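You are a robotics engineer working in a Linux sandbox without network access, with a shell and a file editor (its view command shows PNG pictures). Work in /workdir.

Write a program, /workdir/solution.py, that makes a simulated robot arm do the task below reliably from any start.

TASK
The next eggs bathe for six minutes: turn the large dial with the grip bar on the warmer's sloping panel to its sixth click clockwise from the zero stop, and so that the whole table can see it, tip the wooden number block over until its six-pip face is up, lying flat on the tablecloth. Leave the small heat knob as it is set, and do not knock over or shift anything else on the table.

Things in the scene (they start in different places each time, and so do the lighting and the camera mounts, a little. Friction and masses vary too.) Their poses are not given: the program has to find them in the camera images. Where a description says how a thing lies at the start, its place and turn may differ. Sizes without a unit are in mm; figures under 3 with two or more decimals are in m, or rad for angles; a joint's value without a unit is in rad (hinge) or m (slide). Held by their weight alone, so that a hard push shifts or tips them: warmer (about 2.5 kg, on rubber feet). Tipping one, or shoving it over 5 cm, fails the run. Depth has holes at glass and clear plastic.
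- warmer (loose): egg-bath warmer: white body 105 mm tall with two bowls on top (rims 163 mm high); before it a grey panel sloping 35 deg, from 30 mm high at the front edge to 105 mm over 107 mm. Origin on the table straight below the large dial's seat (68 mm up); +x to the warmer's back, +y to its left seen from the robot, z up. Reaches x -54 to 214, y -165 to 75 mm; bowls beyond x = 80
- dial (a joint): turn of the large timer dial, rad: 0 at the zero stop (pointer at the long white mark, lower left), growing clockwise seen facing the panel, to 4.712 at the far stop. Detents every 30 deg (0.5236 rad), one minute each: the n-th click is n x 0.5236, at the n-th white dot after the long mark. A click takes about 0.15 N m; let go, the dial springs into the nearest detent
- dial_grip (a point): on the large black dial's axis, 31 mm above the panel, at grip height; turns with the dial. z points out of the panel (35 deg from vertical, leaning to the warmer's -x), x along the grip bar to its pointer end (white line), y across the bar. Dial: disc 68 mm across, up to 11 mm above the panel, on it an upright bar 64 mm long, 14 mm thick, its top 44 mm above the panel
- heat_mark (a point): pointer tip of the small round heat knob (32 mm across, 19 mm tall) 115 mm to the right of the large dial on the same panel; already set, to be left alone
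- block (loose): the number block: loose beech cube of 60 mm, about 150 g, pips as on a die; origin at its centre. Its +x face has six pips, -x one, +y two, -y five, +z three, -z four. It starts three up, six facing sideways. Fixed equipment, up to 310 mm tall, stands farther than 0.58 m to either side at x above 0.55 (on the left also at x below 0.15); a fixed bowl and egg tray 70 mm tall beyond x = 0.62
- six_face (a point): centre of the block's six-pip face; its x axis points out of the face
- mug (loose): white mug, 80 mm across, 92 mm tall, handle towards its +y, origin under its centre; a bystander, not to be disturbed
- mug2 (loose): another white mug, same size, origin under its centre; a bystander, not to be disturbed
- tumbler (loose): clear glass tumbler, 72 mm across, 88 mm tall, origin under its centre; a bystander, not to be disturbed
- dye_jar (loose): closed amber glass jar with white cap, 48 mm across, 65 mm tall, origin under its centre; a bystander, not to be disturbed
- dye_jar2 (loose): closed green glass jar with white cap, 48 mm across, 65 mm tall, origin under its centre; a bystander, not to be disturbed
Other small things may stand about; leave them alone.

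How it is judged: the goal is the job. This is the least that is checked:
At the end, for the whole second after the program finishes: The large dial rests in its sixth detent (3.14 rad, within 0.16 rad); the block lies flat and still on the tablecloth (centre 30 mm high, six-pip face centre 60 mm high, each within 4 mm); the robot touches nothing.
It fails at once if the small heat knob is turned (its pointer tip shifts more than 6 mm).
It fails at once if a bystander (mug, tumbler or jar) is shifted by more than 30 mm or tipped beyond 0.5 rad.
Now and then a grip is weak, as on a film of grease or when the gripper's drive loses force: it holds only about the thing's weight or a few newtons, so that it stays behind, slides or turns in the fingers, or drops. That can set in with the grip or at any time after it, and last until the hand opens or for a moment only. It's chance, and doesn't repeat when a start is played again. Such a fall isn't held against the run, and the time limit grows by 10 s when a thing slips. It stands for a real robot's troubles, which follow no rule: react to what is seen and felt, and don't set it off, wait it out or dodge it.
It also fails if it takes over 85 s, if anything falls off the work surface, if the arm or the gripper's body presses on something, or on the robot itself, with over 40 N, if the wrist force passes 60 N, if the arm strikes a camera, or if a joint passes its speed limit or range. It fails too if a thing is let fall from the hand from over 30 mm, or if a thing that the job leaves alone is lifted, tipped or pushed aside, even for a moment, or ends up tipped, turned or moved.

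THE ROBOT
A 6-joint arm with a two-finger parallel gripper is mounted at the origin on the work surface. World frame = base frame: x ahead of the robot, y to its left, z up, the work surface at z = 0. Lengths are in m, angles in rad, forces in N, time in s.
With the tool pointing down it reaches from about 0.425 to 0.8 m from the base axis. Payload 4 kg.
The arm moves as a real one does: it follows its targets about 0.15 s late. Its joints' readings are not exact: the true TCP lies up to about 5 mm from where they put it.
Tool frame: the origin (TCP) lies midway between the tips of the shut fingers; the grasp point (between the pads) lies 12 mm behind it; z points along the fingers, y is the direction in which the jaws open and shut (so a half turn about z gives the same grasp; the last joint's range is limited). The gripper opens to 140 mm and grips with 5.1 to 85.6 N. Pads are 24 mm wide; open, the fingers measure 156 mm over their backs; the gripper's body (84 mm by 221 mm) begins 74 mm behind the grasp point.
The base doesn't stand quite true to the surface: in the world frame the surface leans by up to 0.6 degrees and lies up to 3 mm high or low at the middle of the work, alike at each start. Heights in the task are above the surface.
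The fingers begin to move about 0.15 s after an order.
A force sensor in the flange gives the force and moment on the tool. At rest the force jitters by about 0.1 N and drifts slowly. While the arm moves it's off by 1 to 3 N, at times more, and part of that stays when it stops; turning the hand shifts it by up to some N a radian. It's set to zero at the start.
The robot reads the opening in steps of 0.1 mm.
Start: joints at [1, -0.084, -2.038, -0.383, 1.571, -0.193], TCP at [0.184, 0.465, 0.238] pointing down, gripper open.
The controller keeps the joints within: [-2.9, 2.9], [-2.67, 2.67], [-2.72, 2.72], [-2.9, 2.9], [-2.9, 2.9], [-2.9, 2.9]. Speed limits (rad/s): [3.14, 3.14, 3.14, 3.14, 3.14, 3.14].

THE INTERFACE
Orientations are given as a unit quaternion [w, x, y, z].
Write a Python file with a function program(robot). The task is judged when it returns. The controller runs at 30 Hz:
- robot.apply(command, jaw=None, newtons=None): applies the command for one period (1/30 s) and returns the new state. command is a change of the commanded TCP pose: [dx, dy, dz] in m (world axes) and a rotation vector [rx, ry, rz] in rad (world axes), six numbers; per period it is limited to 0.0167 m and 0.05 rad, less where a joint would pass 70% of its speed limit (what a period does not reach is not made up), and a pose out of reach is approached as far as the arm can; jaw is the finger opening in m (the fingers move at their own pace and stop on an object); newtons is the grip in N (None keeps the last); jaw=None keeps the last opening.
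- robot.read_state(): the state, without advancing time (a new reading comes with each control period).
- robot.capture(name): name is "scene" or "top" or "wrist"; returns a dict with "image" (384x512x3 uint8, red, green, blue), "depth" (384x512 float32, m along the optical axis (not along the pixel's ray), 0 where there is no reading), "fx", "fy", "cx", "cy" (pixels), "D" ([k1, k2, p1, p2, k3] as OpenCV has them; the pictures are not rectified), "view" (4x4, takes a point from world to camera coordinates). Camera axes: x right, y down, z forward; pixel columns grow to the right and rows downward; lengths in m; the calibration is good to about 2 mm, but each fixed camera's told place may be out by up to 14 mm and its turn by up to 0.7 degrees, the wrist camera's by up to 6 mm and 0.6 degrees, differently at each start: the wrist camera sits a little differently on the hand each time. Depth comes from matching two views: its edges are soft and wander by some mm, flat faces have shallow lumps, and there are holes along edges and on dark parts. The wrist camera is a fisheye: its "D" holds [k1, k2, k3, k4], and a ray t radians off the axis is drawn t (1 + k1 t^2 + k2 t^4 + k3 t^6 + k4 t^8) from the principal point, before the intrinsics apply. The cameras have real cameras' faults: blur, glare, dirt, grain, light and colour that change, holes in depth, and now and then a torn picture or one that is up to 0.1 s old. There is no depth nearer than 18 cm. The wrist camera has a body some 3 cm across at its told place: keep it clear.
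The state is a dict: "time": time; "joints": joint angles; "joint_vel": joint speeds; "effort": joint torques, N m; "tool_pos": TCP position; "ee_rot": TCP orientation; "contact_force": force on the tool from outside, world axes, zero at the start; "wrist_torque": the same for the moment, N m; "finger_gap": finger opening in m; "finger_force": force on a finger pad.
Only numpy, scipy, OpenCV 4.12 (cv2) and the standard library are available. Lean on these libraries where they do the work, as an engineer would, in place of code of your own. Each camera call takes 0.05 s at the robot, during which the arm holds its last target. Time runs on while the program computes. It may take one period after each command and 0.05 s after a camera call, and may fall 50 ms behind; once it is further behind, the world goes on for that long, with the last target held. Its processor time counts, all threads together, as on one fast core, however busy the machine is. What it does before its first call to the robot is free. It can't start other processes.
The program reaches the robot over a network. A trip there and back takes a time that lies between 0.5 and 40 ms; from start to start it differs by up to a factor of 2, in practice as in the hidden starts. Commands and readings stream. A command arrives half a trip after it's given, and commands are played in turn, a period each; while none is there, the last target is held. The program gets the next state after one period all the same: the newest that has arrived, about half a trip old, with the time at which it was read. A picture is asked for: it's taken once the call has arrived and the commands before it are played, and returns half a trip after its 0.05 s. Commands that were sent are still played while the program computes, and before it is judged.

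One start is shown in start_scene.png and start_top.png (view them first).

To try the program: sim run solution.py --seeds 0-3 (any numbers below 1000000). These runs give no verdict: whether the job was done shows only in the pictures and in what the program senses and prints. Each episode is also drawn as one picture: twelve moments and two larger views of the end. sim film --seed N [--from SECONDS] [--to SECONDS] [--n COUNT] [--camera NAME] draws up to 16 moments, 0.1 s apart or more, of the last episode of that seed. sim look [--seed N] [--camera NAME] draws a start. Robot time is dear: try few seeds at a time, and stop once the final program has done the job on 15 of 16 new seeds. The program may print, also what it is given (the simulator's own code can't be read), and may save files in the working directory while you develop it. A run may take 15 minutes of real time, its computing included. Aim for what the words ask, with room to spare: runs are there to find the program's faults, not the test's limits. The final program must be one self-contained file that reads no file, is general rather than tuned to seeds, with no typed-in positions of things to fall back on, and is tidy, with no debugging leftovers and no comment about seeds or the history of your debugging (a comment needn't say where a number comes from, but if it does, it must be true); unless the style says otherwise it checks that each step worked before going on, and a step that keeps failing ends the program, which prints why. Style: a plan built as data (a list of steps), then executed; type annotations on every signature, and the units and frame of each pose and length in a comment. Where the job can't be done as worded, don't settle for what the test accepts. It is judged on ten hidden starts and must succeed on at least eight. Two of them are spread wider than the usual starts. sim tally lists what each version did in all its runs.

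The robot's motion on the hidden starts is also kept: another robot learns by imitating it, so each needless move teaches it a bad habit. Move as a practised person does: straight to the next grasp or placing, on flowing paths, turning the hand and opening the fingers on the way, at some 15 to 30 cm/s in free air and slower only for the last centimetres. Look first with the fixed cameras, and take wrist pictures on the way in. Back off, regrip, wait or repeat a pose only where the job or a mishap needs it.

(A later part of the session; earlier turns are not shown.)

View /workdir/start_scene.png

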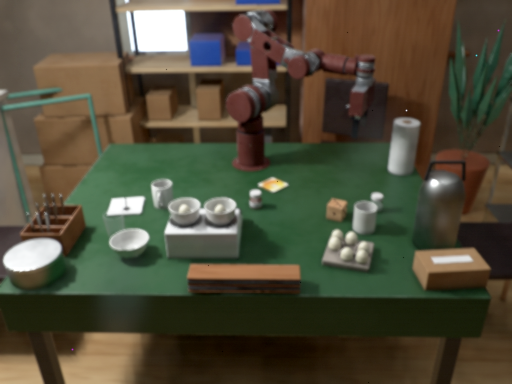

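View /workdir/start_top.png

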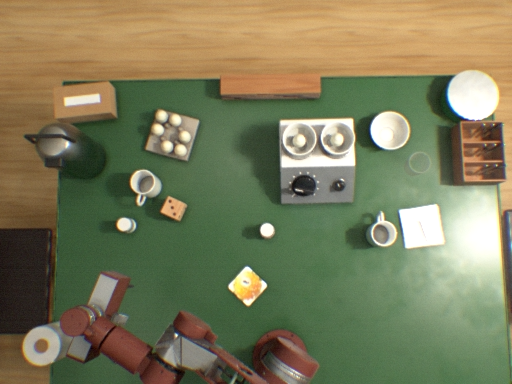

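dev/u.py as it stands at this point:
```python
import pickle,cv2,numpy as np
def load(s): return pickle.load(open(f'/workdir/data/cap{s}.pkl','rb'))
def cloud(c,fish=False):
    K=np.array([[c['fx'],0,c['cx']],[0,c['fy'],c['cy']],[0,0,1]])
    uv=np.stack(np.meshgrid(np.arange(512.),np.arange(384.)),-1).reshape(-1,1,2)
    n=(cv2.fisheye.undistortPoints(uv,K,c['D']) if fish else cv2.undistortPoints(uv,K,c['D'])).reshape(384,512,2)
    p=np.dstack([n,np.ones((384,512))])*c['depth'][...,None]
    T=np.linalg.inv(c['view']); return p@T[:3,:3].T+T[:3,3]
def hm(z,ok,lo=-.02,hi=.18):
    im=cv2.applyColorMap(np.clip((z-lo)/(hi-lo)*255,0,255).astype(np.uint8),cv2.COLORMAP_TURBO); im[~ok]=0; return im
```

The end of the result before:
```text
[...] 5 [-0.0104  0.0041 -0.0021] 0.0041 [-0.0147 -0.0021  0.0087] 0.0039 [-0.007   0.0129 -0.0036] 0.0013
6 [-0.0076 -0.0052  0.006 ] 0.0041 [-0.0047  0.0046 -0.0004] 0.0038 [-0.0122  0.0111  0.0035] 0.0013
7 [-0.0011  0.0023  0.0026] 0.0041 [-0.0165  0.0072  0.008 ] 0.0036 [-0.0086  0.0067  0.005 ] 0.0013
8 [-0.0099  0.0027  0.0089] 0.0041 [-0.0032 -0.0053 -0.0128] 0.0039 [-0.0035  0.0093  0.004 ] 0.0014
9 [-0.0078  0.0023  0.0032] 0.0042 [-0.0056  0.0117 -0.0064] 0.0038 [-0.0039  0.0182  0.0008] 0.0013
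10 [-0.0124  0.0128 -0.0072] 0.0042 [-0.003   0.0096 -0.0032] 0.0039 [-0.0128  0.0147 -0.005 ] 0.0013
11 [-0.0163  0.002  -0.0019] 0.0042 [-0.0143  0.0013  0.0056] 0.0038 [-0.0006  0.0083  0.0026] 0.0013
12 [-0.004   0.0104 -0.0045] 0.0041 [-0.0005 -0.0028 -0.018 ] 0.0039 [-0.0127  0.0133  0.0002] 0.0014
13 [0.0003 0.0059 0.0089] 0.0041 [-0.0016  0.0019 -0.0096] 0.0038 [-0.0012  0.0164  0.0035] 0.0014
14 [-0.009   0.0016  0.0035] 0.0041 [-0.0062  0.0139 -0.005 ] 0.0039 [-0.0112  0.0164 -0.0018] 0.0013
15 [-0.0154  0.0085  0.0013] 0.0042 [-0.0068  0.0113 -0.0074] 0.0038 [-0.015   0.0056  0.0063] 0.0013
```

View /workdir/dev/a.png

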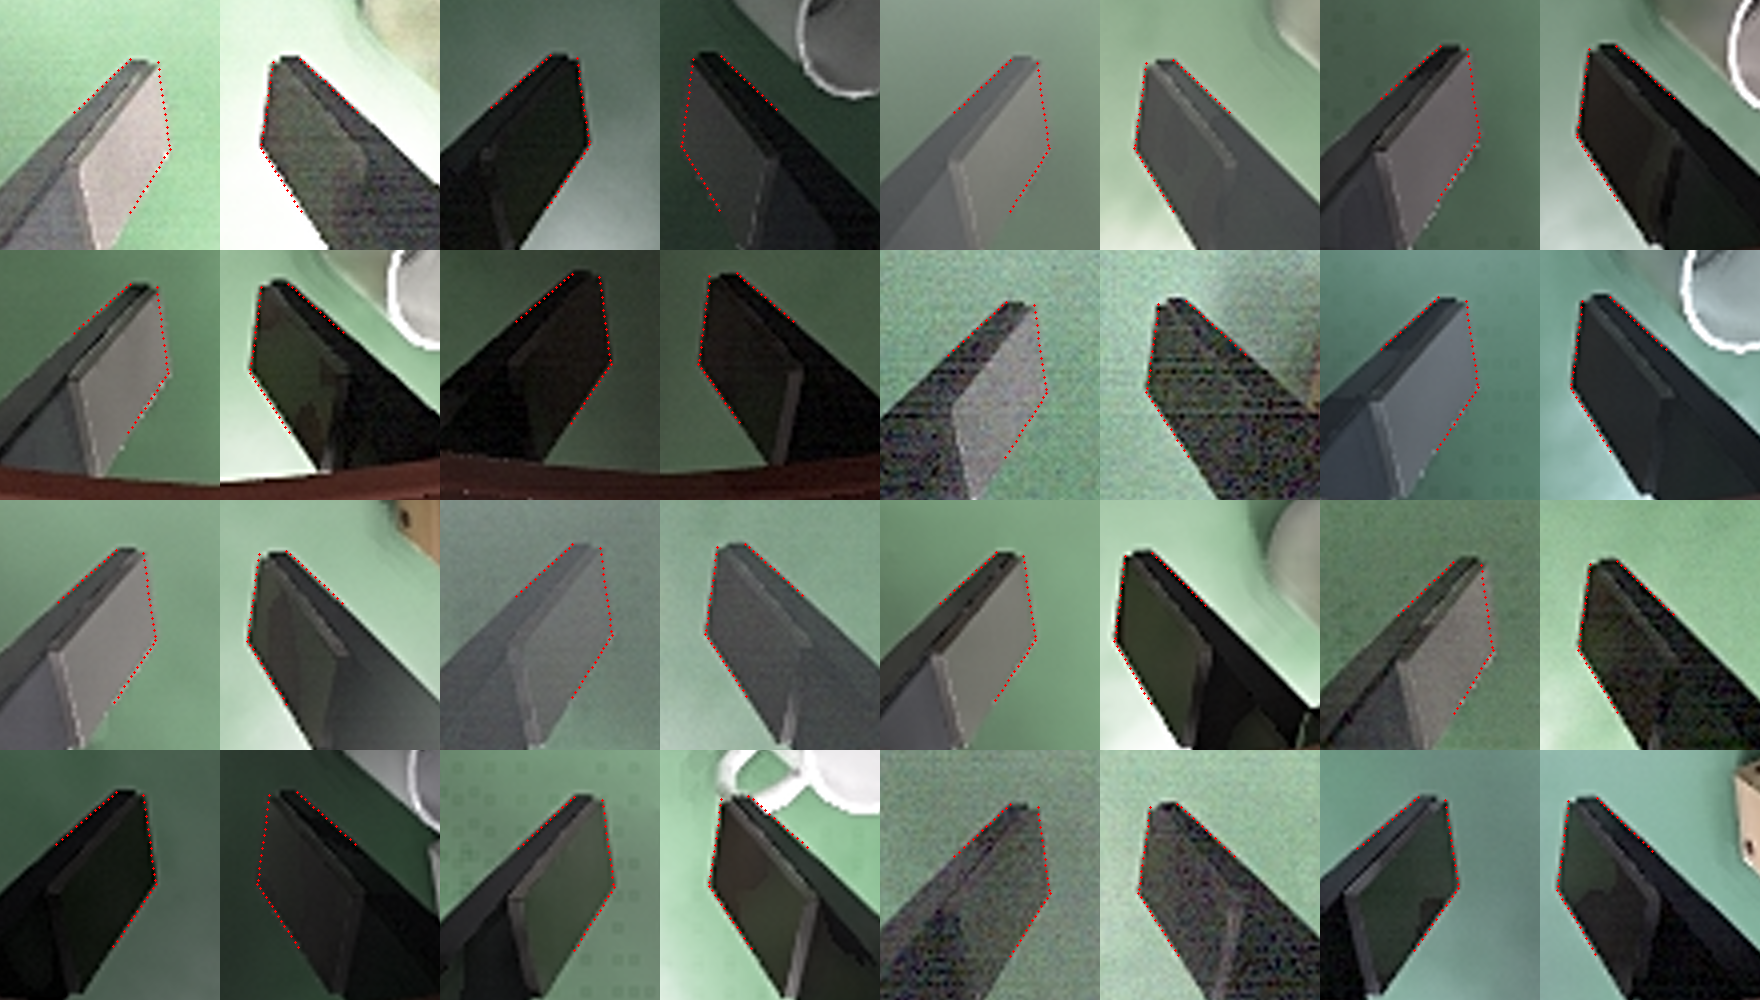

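```bash
cd /workdir; cat > dev/sv.py <<'E'
import sys; sys.path.insert(0,'/workdir/dev')
from u import *
import time
np.set_printoptions(precision=3,suppress=True,linewidth=160)
px=[(396,200),(874-512,215),(1395-1024,219),(412,609-384),(871-512,619-384),(1208-1024,587-384),(207,995-768),(926-512,989-768),(174,224),(701-512,207),(1405-1024,255),(178,586-384),(892-512,578-384),(1408-1024,612-384),(149,951-768),(711-512,987-768)]
rows=[]
for s in range(16):
    d=load(s); c=d['top'][0]; P=cloud(c); u,v=px[s]; p=np.median(P[v-3:v+4,u-3:u+4].reshape(-1,3),0); print(s,p,np.hypot(*p[:2]))
    r=[]
    for n in('top','scene'):
        c=d[n][0]; q=c['view']@np.r_[p[:2],.03,1]; u,v=int(q[0]/q[2]*c['fx']+c['cx']),int(q[1]/q[2]*c['fy']+c['cy'])
        im=np.mean([k['image'] for k in d[n]],0).astype(np.uint8)[v-20:v+20,u-20:u+20,::-1]
        r.append(cv2.resize(im,None,fx=6,fy=6,interpolation=cv2.INTER_CUBIC))
    rows.append(np.hstack(r))
cv2.imwrite('dev/a.png',np.vstack([np.hstack(rows[i*4:i*4+4]) for i in range(4)]))
E
python3 dev/sv.py
```

View /workdir/dev/a.png

```text
0 [ 0.497 -0.403  0.065] 0.6396127784594171
1 [ 0.432 -0.266  0.059] 0.5071899198869488
2 [ 0.451 -0.323  0.07 ] 0.5552259515411705
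3 [ 0.406 -0.445  0.07 ] 0.6027909569633835
4 [ 0.38  -0.265  0.051] 0.46294954314277864
5 [0.483 0.297 0.058] 0.5669838943478241
6 [0.408 0.208 0.067] 0.45791878201952013
7 [ 0.444 -0.441  0.061] 0.6261809543369892
8 [0.41  0.312 0.068] 0.5153253707518739
9 [0.499 0.29  0.062] 0.576861253715562
10 [ 0.299 -0.361  0.051] 0.4688856676502883
11 [0.479 0.34  0.059] 0.5872207219052479
12 [ 0.521 -0.347  0.049] 0.6254793378198503
13 [ 0.409 -0.347  0.067] 0.5361296650221015
14 [0.52  0.424 0.062] 0.6714372219620894
15 [0.416 0.275 0.068] 0.49886673604041554
```

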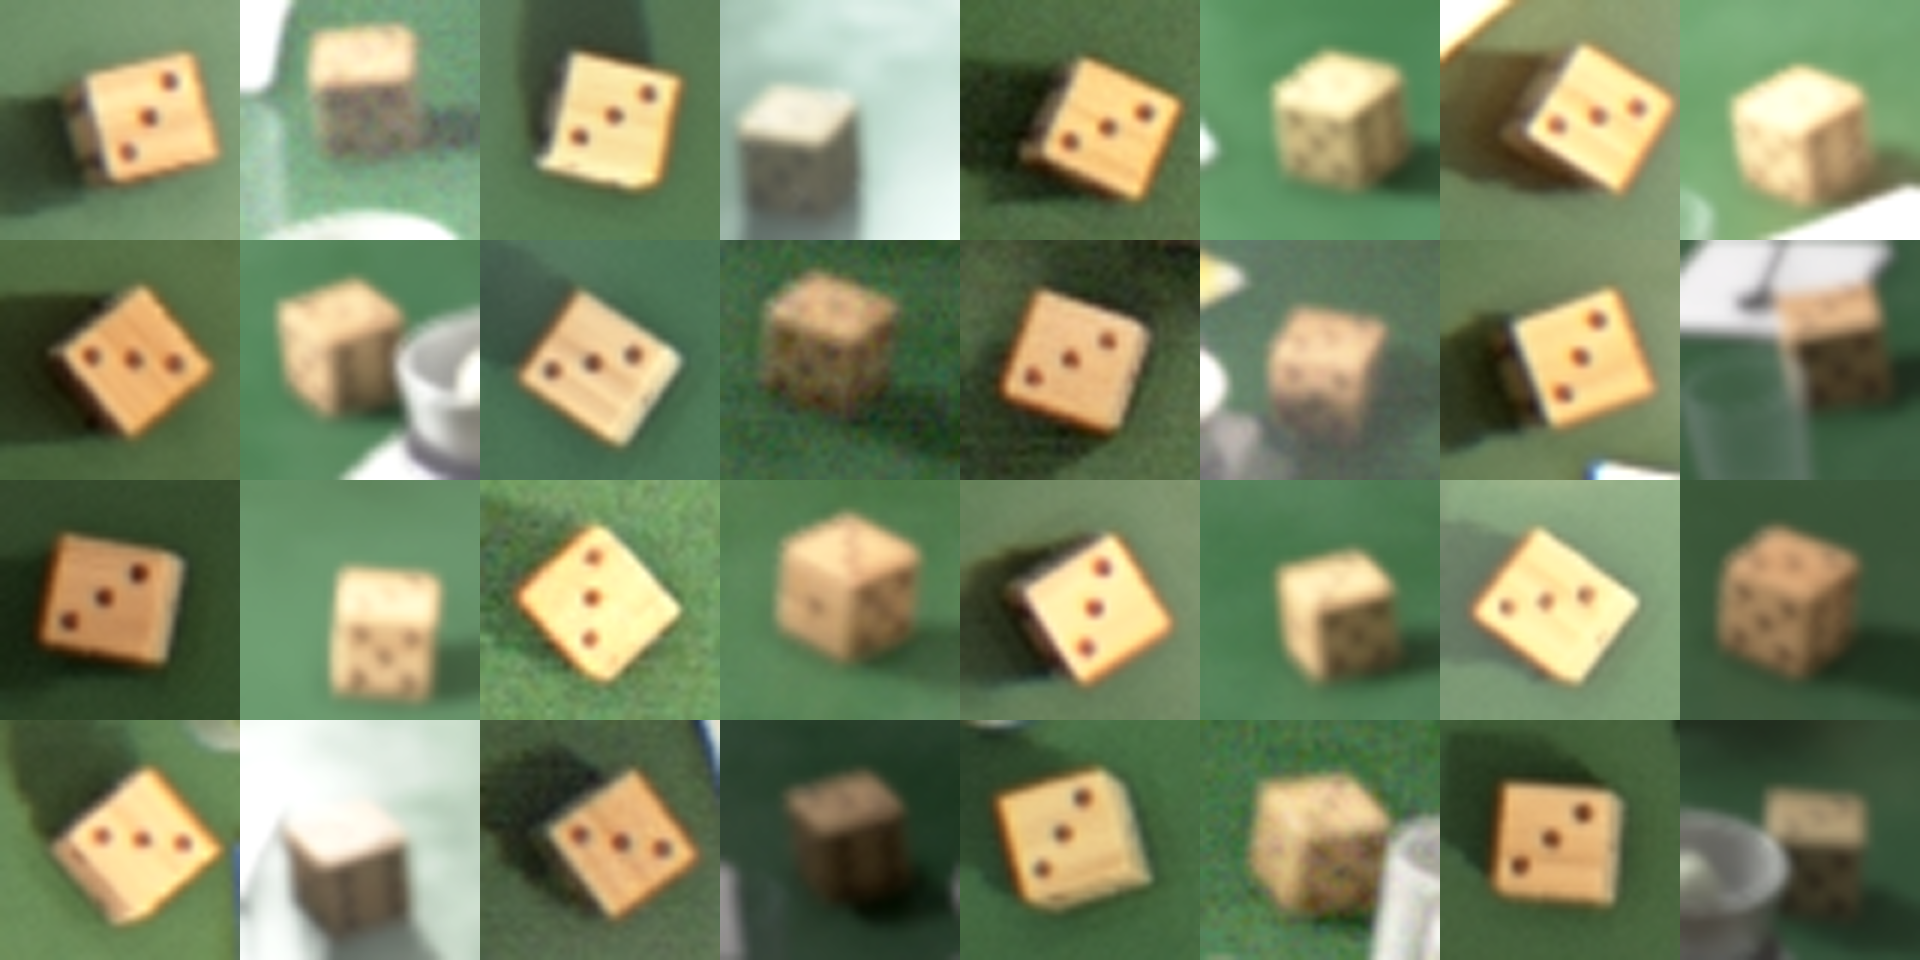

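```bash
cd /workdir; cat > dev/bulk.py <<'E'
import sys; sys.path.insert(0,'/workdir/dev')
from u import *
log,caps=pickle.load(open('data/kin.pkl','rb'))
rows=[]
for i in (0,1,3,5):
    c=caps[i]; q=c['state']['joints']; co,si=np.cos(q[0]),np.sin(q[0]); Rz=np.array([[co,-si,0],[si,co,0],[0,0,1]])
    im=np.full((1000,480,3),255,np.uint8); S=500
    for n,col in(('top',(200,0,0)),('scene',(0,0,200))):
        P=cloud(c[n])[c[n]['depth']>0]; P=P[(P[:,2]>.03)&(P[:,2]<.8)&(P[:,0]>-.2)]@Rz
        P=P[(abs(P[:,1])<.3)&(P[:,0]<.78)&(P[:,0]>-.15)]
        for p in P:
            im[int(450-p[2]*S),int(80+p[0]*S)]=col
            im[int(750-p[1]*S),int(80+p[0]*S)]=col
    a=np.cumsum([q[1],-q[2],q[3]]); J=np.vstack([[0,.3016],np.c_[np.sin(a),np.cos(a)]*np.array([[.3155],[.3128],[.227]])]).cumsum(0)
    for j in J: cv2.circle(im,(int(80+j[0]*S),int(450-j[1]*S)),25,(0,150,0),1); cv2.line(im,(int(80+j[0]*S),620),(int(80+j[0]*S),850),(0,150,0))
    for y in(-.1,0,.1,.2): cv2.line(im,(0,int(750-y*S)),(480,int(750-y*S)),(0,0,0))
    rows.append(im[:900])
cv2.imwrite('dev/a.png',np.hstack(rows))
E
python3 dev/bulk.py
```

View /workdir/dev/a.png

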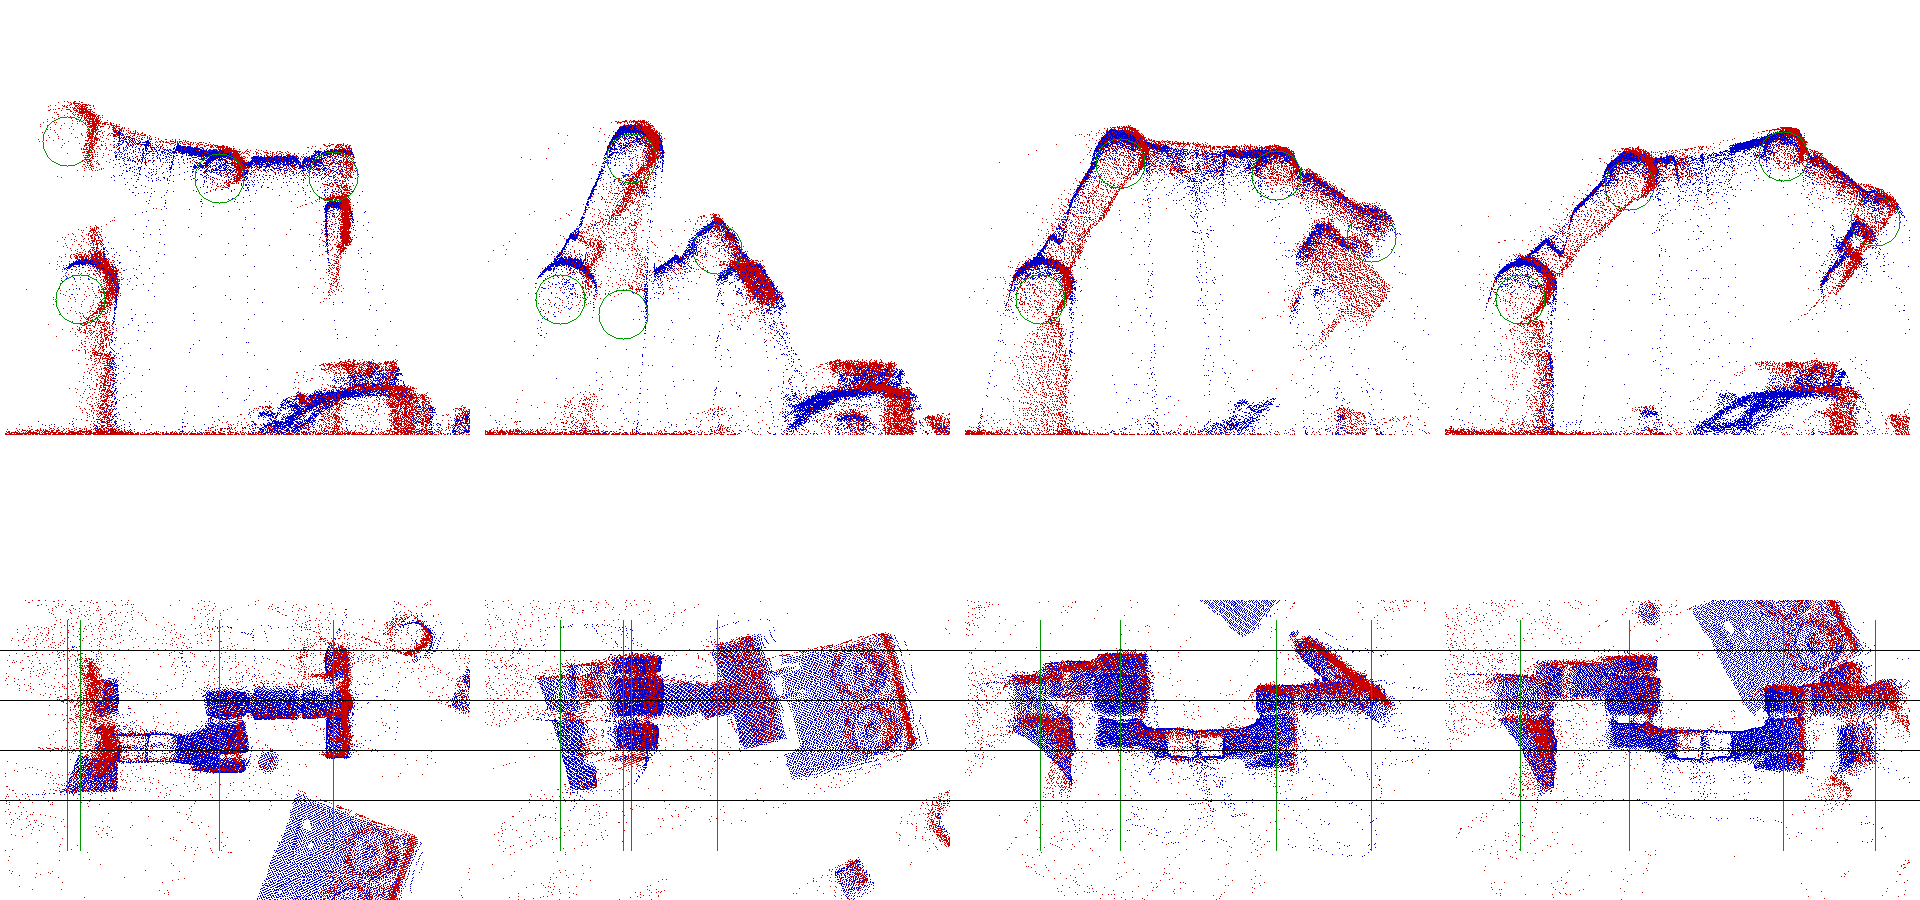

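```bash
cd /workdir; cat > dev/p1.py <<'E'
import numpy as np, cv2
from scipy.spatial.transform import Rotation
from scipy.optimize import least_squares
from scipy import ndimage
SH,UP,FO,WR,SIDE,HAND=0.3016,0.3155,0.3128,0.227,0.0957,0.2605
def rz(a): return Rotation.from_euler('z',a).as_matrix()
def ry(a): return Rotation.from_euler('y',a).as_matrix()
R0=np.array([[0,-1,0],[0,0,-1],[1,0,0.]])
def ik(p,R):
    W=p-HAND*R[:,2]; r=np.hypot(*W[:2]); q1=np.arctan2(W[1],W[0])-np.arcsin(SIDE/r)
    M=rz(-q1)@R; z=M[:,2]; q5=np.arccos(-z[1]); ph=np.arctan2(-z[2],z[0])
    u=np.sqrt(r*r-SIDE**2)-WR*np.sin(ph); v=W[2]-SH-WR*np.cos(ph)
    q3=-np.arccos(np.clip((u*u+v*v-UP**2-FO**2)/(2*UP*FO),-1,1)); q2=np.arctan2(u,v)-np.arctan2(FO*np.sin(-q3),UP+FO*np.cos(q3))
    N=rz(-q5)@ry(-ph)@M@R0.T; q6=-np.arctan2(N[0,2],N[0,0])
    return np.array([q1,q2,q3,ph-q2+q3,q5,q6]),u,v+SH
E
cat > dev/sv.py <<'E'
import sys; sys.path.insert(0,'/workdir/dev')
from u import *
from p1 import *
np.set_printoptions(precision=3,suppress=True,linewidth=160)
def wh(x,y):
    ins=np.minimum(np.minimum(x+.054,.214-x),np.minimum(y+.165,.075-y))
    return np.clip(ins/.008+.5,0,1)*np.clip(.068+.7*x,.03,.105)
rows=[]
for s in range(16):
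    d=load(s); c=d['top'][0]; P=cloud(c)[c['depth']>0]
    Q=P[(abs(P[:,2])<.04)&(P[:,0]>.0)&(P[:,0]<.85)&(abs(P[:,1])<.6)][::7]
    A=np.c_[Q[:,:2],np.ones(len(Q))];k=np.ones(len(Q),bool)
    for t in(.02,.01,.008):
        w=np.linalg.lstsq(A[k],Q[k,2],rcond=None)[0];k=abs(Q[:,2]-A@w)<t
    h=P[:,2]-P[:,:2]@w[:2]-w[2]
    b=P[(h>.125)&(h<.18)&(P[:,0]>.4)&(abs(P[:,1])<.5),:2]; m=b.mean(0); e=np.linalg.eigh(np.cov(b.T))[1][:,0]; e*=np.sign(e[0]); a=np.arctan2(e[1],e[0])
    o=m-rz(a)[:2,:2]@[.138,-.045]; k=np.hypot(*(P[:,:2]-m).T)<.25
    def res(x):
        l=(P[k,:2]-x[:2])@rz(x[2])[:2,:2]; return np.minimum(h[k],.105)-wh(*l.T)
    x=least_squares(res,np.r_[o,a],loss='soft_l1',f_scale=.005).x
    F=rz(x[2])@ry(-np.radians(35)); seat=np.r_[x[:2],.068]
    out=[]
    for so in(0,.07):
        R=F@rz(np.radians(135))@np.diag([1,-1,-1]); q,u,v=ik(seat+F[:,2]*(.021+so),R); out+=[q,round(u,3),round(v,3)]
    print(s,x[:2],round(np.degrees(x[2])),*out)
    g=np.stack(np.meshgrid(-np.linspace(-.06,.06,240),-np.linspace(-.06,.06,240)),-1); Pp=seat+g[...,1:]*F[:,0]+g[...,:1]*F[:,1]+.044*F[:,2]; Pp[...,2]+=Pp[...,:2]@w[:2]+w[2]
    pc=Pp@c['view'][:3,:3].T+c['view'][:3,3]; uv=(pc[...,:2]/pc[...,2:]*c['fx']+[c['cx'],c['cy']]).astype(np.float32)
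    rows.append(cv2.remap(c['image'][:,:,::-1],uv,None,cv2.INTER_CUBIC))
cv2.imwrite('dev/a.png',np.vstack([np.hstack(rows[i*4:i*4+4]) for i in range(4)]))
E
python3 dev/sv.py
```

View /workdir/dev/a.png

```text
0 [ 0.491 -0.021] -3 [-0.334  1.103 -2.555 -2.679  1.733 -2.592] 0.127 0.172 [-0.375  0.902 -2.789 -2.706  1.755 -2.626] 0.084 0.23
1 [0.575 0.099] -14 [ 0.1    0.946 -2.245 -2.202  1.375 -2.069] 0.241 0.174 [ 0.135  0.69  -2.436 -2.132  1.356 -2.039] 0.206 0.232
2 [0.592 0.073] -10 [ 0.016  0.959 -2.217 -2.207  1.458 -2.193] 0.247 0.17 [ 0.036  0.711 -2.418 -2.158  1.446 -2.177] 0.21 0.228
3 [0.496 0.079] 1 [-0.058  1.076 -2.507 -2.622  1.614 -2.418] 0.144 0.169 [-0.068  0.859 -2.733 -2.63   1.62  -2.426] 0.103 0.226
4 [0.545 0.02 ] -23 [-0.033  0.962 -2.358 -2.328  1.366 -2.055] 0.203 0.174 [ 0.006  0.694 -2.552 -2.248  1.344 -2.021] 0.169 0.233
5 [0.596 0.003] -1 [-0.209  0.962 -2.25  -2.243  1.681 -2.515] 0.237 0.17 [-0.229  0.713 -2.464 -2.206  1.692 -2.531] 0.195 0.228
6 [0.522 0.103] -14 [ 0.127  0.972 -2.397 -2.375  1.358 -2.043] 0.19 0.175 [ 0.17   0.7   -2.593 -2.291  1.335 -2.006] 0.156 0.234
7 [ 0.533 -0.009] -1 [-0.28   1.012 -2.445 -2.48   1.723 -2.578] 0.171 0.172 [-0.314  0.765 -2.669 -2.452  1.742 -2.606] 0.128 0.23
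8 [0.61  0.026] 8 [-0.207  0.944 -2.214 -2.168  1.771 -2.649] 0.25 0.174 [-0.242  0.689 -2.426 -2.119  1.789 -2.679] 0.209 0.232
9 [ 0.528 -0.071] -19 [-0.308  1.016 -2.42  -2.476  1.558 -2.337] 0.177 0.168 [-0.305  0.773 -2.636 -2.449  1.556 -2.335] 0.138 0.226
10 [0.556 0.003] -8 [-0.184  0.991 -2.361 -2.392  1.6   -2.398] 0.199 0.169 [-0.19   0.744 -2.577 -2.36   1.603 -2.403] 0.158 0.226
11 [ 0.422 -0.082] -10 [-0.562  1.371 -2.691 -3.068  1.786 -2.673] 0.06 0.175 [-0.633  1.498 -2.924 -3.413  1.824 -2.734] 0.015 0.235
12 [0.451 0.187] 0 [ 0.288  1.064 -2.519 -2.605  1.411 -2.124] 0.142 0.172 [ 0.326  0.815 -2.73  -2.561  1.39  -2.092] 0.107 0.23
13 [ 0.61  -0.013] -21 [-0.112  0.954 -2.169 -2.148  1.426 -2.147] 0.263 0.171 [-0.088  0.708 -2.366 -2.096  1.413 -2.127] 0.226 0.229
14 [ 0.502 -0.001] -16 [-0.154  1.063 -2.495 -2.594  1.501 -2.257] 0.149 0.169 [-0.137  0.83  -2.712 -2.578  1.492 -2.243] 0.111 0.227
15 [0.539 0.136] 14 [ 0.002  0.984 -2.376 -2.386  1.71  -2.557] 0.195 0.171 [-0.026  0.731 -2.596 -2.35   1.726 -2.581] 0.153 0.229
```

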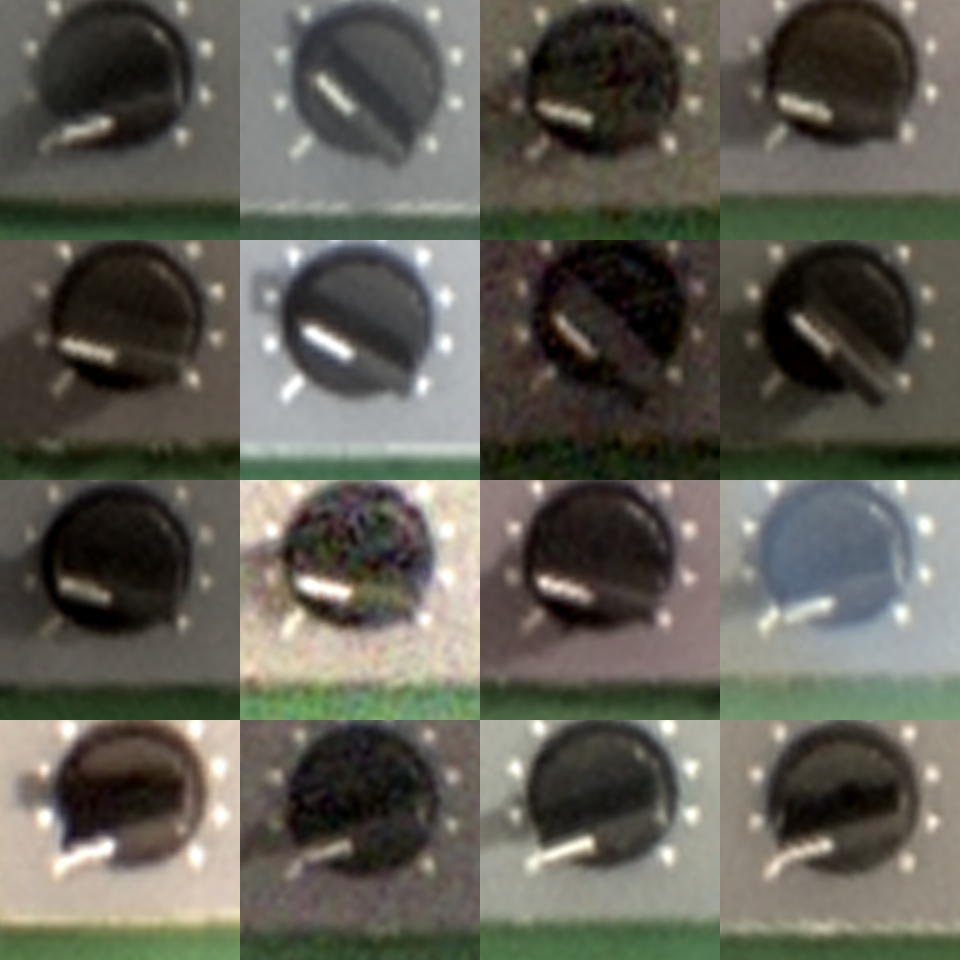

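```bash
cd /workdir; cat > dev/feas.py <<'E'
import sys; sys.path.insert(0,'/workdir/dev')
from p1 import *
def marg(x,y,yaw,k,al,so=0):
    F=rz(np.radians(yaw))@ry(-np.radians(35)); R=F@rz(np.radians(135-30*k))@ry(np.radians(al))@np.diag([1,-1,-1])
    q,u,v=ik(np.array([x,y,.068])+F[:,2]*.033+R[:,2]*(.012-so),R)
    return min(u-.12,(q[2]+2.69)*.2,(q[3]+2.85)*.2)
for x,y,yaw in[(.422,-.082,-10),(.44,-.082,-10),(.44,0,0),(.46,0,0),(.44,.1,10),(.46,.05,15),(.46,-.05,-20)]:
    print(x,y,yaw)
    for al in(-30,-15,0,15,25,35): print('  ',al,[round(marg(x,y,yaw,k,al)*1e3) for k in range(7)])
E
python3 dev/feas.py
```

```text
0.422 -0.082 -10
   -30 [-5, -27, -71, -106, -130, -137, -105]
   -15 [-37, -55, -75, -86, -109, -112, -94]
   0 [-60, -60, -60, -60, -60, -60, -60]
   15 [-94, -59, -35, -27, -22, -25, -37]
   25 [-104, -50, -17, -7, -6, -8, -18]
   35 [-103, -33, 4, 8, 21, 24, 12]
0.44 -0.082 -10
   -30 [6, -16, -53, -80, -117, -123, -89]
   -15 [-18, -36, -55, -65, -90, -93, -75]
   0 [-40, -40, -40, -40, -40, -40, -40]
   15 [-75, -38, -17, -8, -8, -12, -18]
   25 [-87, -32, 2, 4, 6, 4, -6]
   35 [-90, -16, 21, 20, 33, 36, 22]
0.44 0 0
   -30 [1, -22, -63, -91, -124, -128, -94]
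   -15 [-27, -45, -64, -75, -99, -101, -82]
   0 [-48, -48, -48, -48, -48, -48, -48]
   15 [-82, -45, -24, -15, -12, -17, -27]
   25 [-93, -37, -5, 0, 1, -1, -12]
   35 [-93, -20, 16, 15, 28, 30, 17]
0.46 0 0
   -30 [14, -9, -41, -63, -108, -113, -78]
   -15 [-9, -23, -41, -51, -78, -80, -61]
   0 [-26, -26, -26, -26, -26, -26, -26]
   15 [-61, -23, -3, 5, 0, -4, -9]
   25 [-76, -18, 15, 12, 14, 12, 1]
   35 [-79, -4, 28, 29, 42, 44, 29]
0.44 0.1 10
   -30 [4, -17, -56, -78, -118, -117, -78]
   -15 [-16, -35, -51, -68, -89, -88, -66]
   0 [-34, -34, -34, -34, -34, -34, -34]
   15 [-66, -25, -9, -1, -5, -10, -16]
   25 [-76, -16, 10, 8, 9, 6, -7]
   35 [-77, 3, 23, 26, 37, 36, 19]
0.46 0.05 15
   -30 [28, 8, -14, -57, -87, -112, -94]
   -15 [-7, -11, -31, -46, -61, -76, -66]
   0 [-26, -26, -26, -26, -26, -26, -26]
   15 [-66, -34, -9, 2, 0, -3, -7]
   25 [-88, -41, 6, 10, 14, 18, 12]
   35 [-97, -37, 24, 23, 39, 50, 46]
0.46 -0.05 -20
   -30 [2, -19, -51, -95, -111, -88, -33]
   -15 [-6, -24, -36, -66, -75, -61, -28]
   0 [-13, -13, -13, -13, -13, -13, -13]
   15 [-28, 8, 16, 11, 6, 0, -6]
   25 [-33, 24, 25, 23, 21, 12, -4]
   35 [-31, 40, 36, 47, 51, 38, 11]
```

```bash
cd /workdir; cat > dev/tr.py <<'E'
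import sys,pickle; sys.path.insert(0,'/workdir/dev')
from p1 import *
np.set_printoptions(precision=4,suppress=True,linewidth=160)
def fk(q):
    a=np.cumsum([q[1],-q[2],q[3]]); R=rz(q[0])@ry(a[2])@rz(q[4])@ry(-q[5])@R0
    W=rz(q[0])@[np.sin(a)@[UP,FO,WR],SIDE,SH+np.cos(a)@[UP,FO,WR]]; return W+HAND*R[:,2],R
log,caps=pickle.load(open('data/kin.pkl','rb'))
s0=caps[0]['state']; print(fk(s0['joints'])[0]-s0['tool_pos'], ik(*fk(s0['joints']))[0]-s0['joints'])
p0,Rr=fk([1,-0.084,-2.038,-0.383,1.571,-0.193]); print(p0,Rr)
pr,Rs=log[0][1],log[0][2]
for i,l in enumerate(log[:125]):
    q=ik(l[1]-pr+p0,l[2]@Rs.T@Rr)[0]
    if i<6 or i%6==0 or 58<i<75: print(i,round(l[0]['time'],3),l[0]['joints']-q,l[0]['tool_pos']-(l[1]-pr+p0))
for k in (1,2,3,4,5):
    idx=[i for i,l in enumerate(log) if l[0]['time']<caps[k]['state']['time']+1e-6][-12:]
    print(k); [print(log[i][0]['tool_pos']-log[i][1],log[i][0]['contact_force']) for i in idx[::2]]
E
python3 dev/tr.py
```

```text
[-0.0001  0.      0.    ] [-0. -0.  0.  0.  0. -0.]
[0.1845 0.4646 0.2385] [[ 0.3689  0.9295 -0.0003]
 [ 0.9295 -0.3689 -0.0001]
 [-0.0002 -0.0002 -1.    ]]
0 0.033 [ 0.0006  0.0002 -0.0092  0.0044 -0.0001  0.0005] [-0.0027 -0.0038 -0.0059]
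1 0.067 [ 0.0022  0.0012 -0.0087  0.0039 -0.0001  0.0001] [-0.0033 -0.0033 -0.006 ]
2 0.1 [ 0.005   0.0027 -0.008   0.0033 -0.     -0.0005] [-0.0044 -0.0025 -0.0062]
3 0.133 [ 0.0085  0.0044 -0.007   0.0024  0.0001 -0.0013] [-0.0058 -0.0014 -0.0063]
4 0.167 [ 0.0121  0.0064 -0.0056  0.0012  0.0002 -0.0023] [-0.0071 -0.0001 -0.0063]
5 0.2 [ 0.0158  0.0084 -0.0039 -0.0003  0.0002 -0.0029] [-0.0083  0.0014 -0.0061]
6 0.233 [ 0.0195  0.0104 -0.0019 -0.0021  0.0003 -0.0036] [-0.0094  0.0031 -0.0056]
12 0.433 [ 0.0403  0.0185  0.0071 -0.0098  0.0005 -0.0074] [-0.0155  0.0118 -0.0031]
18 0.633 [ 0.0566  0.0197  0.0045 -0.0135  0.0004 -0.0098] [-0.0213  0.0166 -0.004 ]
24 0.833 [ 0.0673  0.013  -0.0034 -0.0148  0.0002 -0.0115] [-0.0251  0.0198 -0.0045]
30 1.033 [ 0.0708  0.0012 -0.0155 -0.0135  0.     -0.0135] [-0.0273  0.0209 -0.0056]
36 1.233 [ 0.067  -0.0128 -0.0253 -0.0111 -0.0001 -0.0157] [-0.0268  0.0206 -0.0048]
42 1.433 [ 0.0569 -0.0218 -0.0316 -0.0085 -0.0003 -0.0173] [-0.0243  0.0184 -0.0043]
48 1.633 [ 0.0424 -0.0238 -0.0315 -0.0064 -0.0004 -0.0163] [-0.0195  0.0144 -0.0036]
54 1.833 [ 0.0252 -0.0176 -0.0228 -0.0042 -0.0005 -0.0114] [-0.0123  0.0089 -0.0023]
59 2.0 [ 0.0094 -0.0068 -0.0091 -0.0018 -0.0005 -0.0042] [-0.0046  0.0033 -0.001 ]
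60 2.033 [ 0.0065 -0.0046 -0.0064 -0.0013 -0.0005 -0.0027] [-0.0031  0.0022 -0.0008]
61 2.067 [ 0.0043 -0.003  -0.0044 -0.0009 -0.0005 -0.0016] [-0.0021  0.0014 -0.0006]
62 2.1 [ 0.0029 -0.002  -0.003  -0.0006 -0.0005 -0.0008] [-0.0014  0.0009 -0.0005]
63 2.133 [ 0.0021 -0.0013 -0.0021 -0.0004 -0.0004 -0.0003] [-0.001   0.0007 -0.0004]
64 2.167 [ 0.0017 -0.0009 -0.0015 -0.0002 -0.0004  0.0001] [-0.0007  0.0005 -0.0003]
65 2.2 [ 0.0014 -0.0007 -0.0011 -0.0002 -0.0004  0.0003] [-0.0005  0.0004 -0.0002]
66 2.233 [ 0.0013 -0.0006 -0.0008 -0.0001 -0.0004  0.0005] [-0.0004  0.0004 -0.0001]
67 2.267 [ 0.0012 -0.0005 -0.0006 -0.0001 -0.0004  0.0006] [-0.0004  0.0004 -0.0001]
68 2.3 [ 0.0011 -0.0004 -0.0005 -0.0001 -0.0003  0.0007] [-0.0003  0.0004 -0.    ]
69 2.333 [ 0.0011 -0.0003 -0.0004 -0.0001 -0.0003  0.0007] [-0.0002  0.0004 -0.    ]
70 2.367 [ 0.001  -0.0003 -0.0003 -0.0001 -0.0003  0.0008] [-0.0002  0.0003  0.    ]
71 2.4 [ 0.0009 -0.0002 -0.0002 -0.0001 -0.0003  0.0008] [-0.0002  0.0003  0.    ]
72 2.592 [ 0.0008  0.0006  0.0012  0.001  -0.0003  0.0009] [0.     0.0003 0.0001]
73 2.625 [ 0.0018  0.0022  0.0047  0.0043 -0.      0.0011] [0.     0.0009 0.0003]
74 2.658 [0.0033 0.0049 0.0103 0.0096 0.0004 0.0015] [0.     0.0019 0.0007]
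78 2.792 [0.0119 0.0194 0.0391 0.0365 0.0028 0.0041] [0.0001 0.0071 0.0026]
84 2.992 [0.0261 0.0344 0.0773 0.0776 0.0038 0.008 ] [-0.0002  0.0145  0.0058]
90 3.192 [0.0394 0.0372 0.1022 0.1133 0.002  0.0136] [-0.0001  0.0203  0.0085]
96 3.392 [ 0.0516  0.0235  0.1122  0.1453 -0.0042  0.0199] [0.0001 0.0239 0.0104]
102 3.592 [ 0.0616 -0.011   0.1081  0.1782 -0.0134  0.0255] [0.0005 0.0255 0.0114]
108 3.792 [ 0.0677 -0.0699  0.0908  0.2141 -0.0233  0.0284] [0.0013 0.025  0.0124]
114 3.992 [ 0.067  -0.1347  0.0622  0.2411 -0.0307  0.0272] [0.0021 0.0222 0.0117]
120 4.192 [ 0.0664 -0.1589  0.0607  0.254  -0.0379  0.0299] [0.0105 0.0185 0.0113]
1
[0.0218 0.0076 0.0097] [ 4.0444 -4.8118  2.7972]
[0.0219 0.0059 0.009 ] [ 3.8966 -5.0333  3.2667]
[0.0215 0.0055 0.0088] [ 3.9013 -4.4167  3.4458]
[0.0211 0.0057 0.0087] [ 3.6817 -4.6176  3.4179]
[0.0207 0.0059 0.0085] [ 3.8606 -4.6482  3.3571]
[0.0206 0.006  0.0085] [ 3.8269 -4.604   3.4414]
2
[0.0211 0.006  0.0076] [-2.0545  0.0498 -0.1425]
[0.0211 0.006  0.0076] [-1.7958 -0.0258 -0.6316]
[0.0211 0.006  0.0076] [-2.1941  0.3555 -0.4635]
[0.0211 0.006  0.0077] [-1.9006  0.4629 -0.1354]
[0.0211 0.006  0.0077] [-1.9397  0.3579 -0.4057]
[0.0211 0.006  0.0078] [-2.0055  0.4917 -0.6366]
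3
[ 0.0148  0.0134 -0.0028] [ 5.2541 -4.5538  0.1638]
[ 0.0154  0.0117 -0.0017] [ 4.4439 -4.1654 -0.4246]
[0.017  0.0099 0.001 ] [ 3.8948 -4.4779  0.8311]
[0.0183 0.0086 0.0036] [ 4.7004 -5.0396  1.2498]
[0.0188 0.008  0.0047] [ 4.4417 -4.5728  0.8023]
[0.019  0.0076 0.0052] [ 4.3759 -4.1608  0.3334]
4
[0.0211 0.0066 0.0082] [ 4.38   -7.4349  1.5219]
[0.0208 0.0065 0.0079] [ 4.5476 -7.8707  1.3258]
[0.0206 0.0063 0.0078] [ 4.8309 -8.091   1.5286]
[0.0204 0.0062 0.0078] [ 4.9053 -7.7742  1.4244]
[0.0203 0.0061 0.0077] [ 4.7963 -7.9108  1.6996]
[0.0201 0.0061 0.0075] [ 4.7094 -7.8493  1.6392]
5
[0.02   0.0062 0.0033] [ 3.5833 -7.9775 -4.0158]
[0.0199 0.0063 0.0033] [ 3.5904 -7.5443 -3.7735]
[0.0198 0.0065 0.0039] [ 3.0647 -7.3155 -4.4697]
[0.02   0.0066 0.0051] [ 2.8213 -7.3427 -3.9185]
[0.0202 0.0065 0.006 ] [ 2.7831 -7.1645 -3.6013]
[0.02   0.0065 0.006 ] [ 2.6307 -7.1005 -3.9174]
```

```bash
cd /workdir; cat > dev/fb.py <<'E'
import pickle,numpy as np
from scipy.spatial.transform import Rotation as Ro
np.set_printoptions(precision=2,suppress=True,linewidth=160)
log,caps=pickle.load(open('data/kin.pkl','rb'))
F=np.array([l[0]['contact_force'] for l in log]);R=Ro.from_quat([l[0]['ee_rot'] for l in log],scalar_first=True).as_matrix()
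Q=np.array([l[0]['joints'] for l in log])
A=np.concatenate([R,np.tile(np.eye(3),(len(R),1,1))],2)
for n in(150,len(F)):
    w=np.linalg.lstsq(A[:n].reshape(-1,6),F[:n].ravel(),rcond=None)[0]; r=F-A@w; print(w,r[:n].std(0),r.std(0),abs(r).max(0))
print(np.c_[r,F,Q[:,5]][::12])
E
python3 dev/fb.py
```

```text
[ 6.66 -1.96 -0.26 -1.56 -6.56 -0.49] [0.51 0.55 0.52] [0.82 0.55 0.62] [2.6  1.89 1.75]
[ 6.17 -1.07  0.39 -1.53 -5.72  0.27] [0.5  0.51 0.47] [0.5  0.51 0.47] [2.02 1.86 1.45]
[[ 0.61 -0.4   0.15  0.36  0.   -0.04 -0.19]
 [-0.67 -0.19  0.6  -0.59  0.14  0.49 -0.18]
 [-1.6  -0.52  0.39 -0.44 -0.58  0.3  -0.15]
 [-0.14  0.35 -0.07  2.31 -0.53 -0.14 -0.11]
 [ 0.32 -0.27  1.04  3.76 -2.17  0.99 -0.06]
 [ 0.83  0.08  0.05  4.7  -2.47  0.01 -0.03]
 [-0.34  0.21 -0.38  3.56 -2.39 -0.41 -0.02]
 [-0.03 -0.16  0.34  3.95 -2.88  0.54 -0.03]
 [-0.62  0.07  0.6   3.53 -3.07  1.61 -0.06]
 [ 0.08 -0.55  0.34  4.22 -4.29  2.44 -0.13]
 [ 0.67 -0.91  0.21  4.6  -5.22  3.25 -0.19]
 [ 0.31 -0.18 -0.71  4.04 -4.81  2.8  -0.22]
 [-0.19 -0.09 -0.25  3.52 -4.74  3.29 -0.22]
 [ 0.35  0.17  0.6   3.92 -3.73  4.04 -0.35]
 [ 0.74  0.    0.36  3.33 -1.69  3.11 -0.75]
 [ 0.22 -0.51  0.13  0.71 -0.38  1.4  -1.27]
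 [-0.01 -0.42  0.41 -1.56  0.12  0.23 -1.68]
 [ 0.29  0.01  0.48 -1.9   0.46 -0.14 -1.8 ]
 [ 0.43  0.5  -0.27 -1.73  0.96 -0.85 -1.8 ]
 [-0.54  0.22  0.36 -2.01  0.77  0.41 -1.72]
 [-0.64  0.9   0.05 -0.6   1.2   1.06 -1.59]
 [-0.44  0.19  0.91  1.52 -0.5   2.59 -1.42]
 [ 0.28  0.12 -0.27  3.82 -2.18  1.38 -1.25]
 [-0.61 -0.25 -0.58  3.78 -4.07  0.53 -1.11]
 [ 0.62  0.06 -0.5   5.25 -4.55  0.16 -1.03]
 [-0.03  0.25  0.21  4.61 -4.42  0.9  -1.02]
 [-0.18 -0.05 -0.77  4.49 -4.9  -0.15 -0.96]
 [ 0.2  -0.35 -1.4   4.93 -5.78 -0.93 -0.75]
 [-0.44 -0.86 -0.09  4.28 -7.13  0.43 -0.48]
 [-0.39  0.76 -0.15  4.18 -6.27  0.72 -0.24]
 [-0.12 -0.16 -0.31  4.28 -7.65  0.96 -0.08]
 [ 0.56 -0.18  0.02  4.91 -7.77  1.42 -0.03]
 [-0.22 -0.38 -1.02  4.14 -7.99  0.31 -0.03]
 [-0.22  0.71 -0.21  4.14 -7.13  0.47  0.  ]
 [ 0.11  0.46 -0.82  4.31 -7.67 -1.38  0.05]
 [-0.37  0.4  -0.56  3.38 -7.81 -2.56  0.07]
 [ 0.59  0.57 -0.33  3.75 -7.48 -3.5   0.08]
 [ 0.81 -0.09 -0.27  3.58 -7.98 -4.02  0.08]]
```

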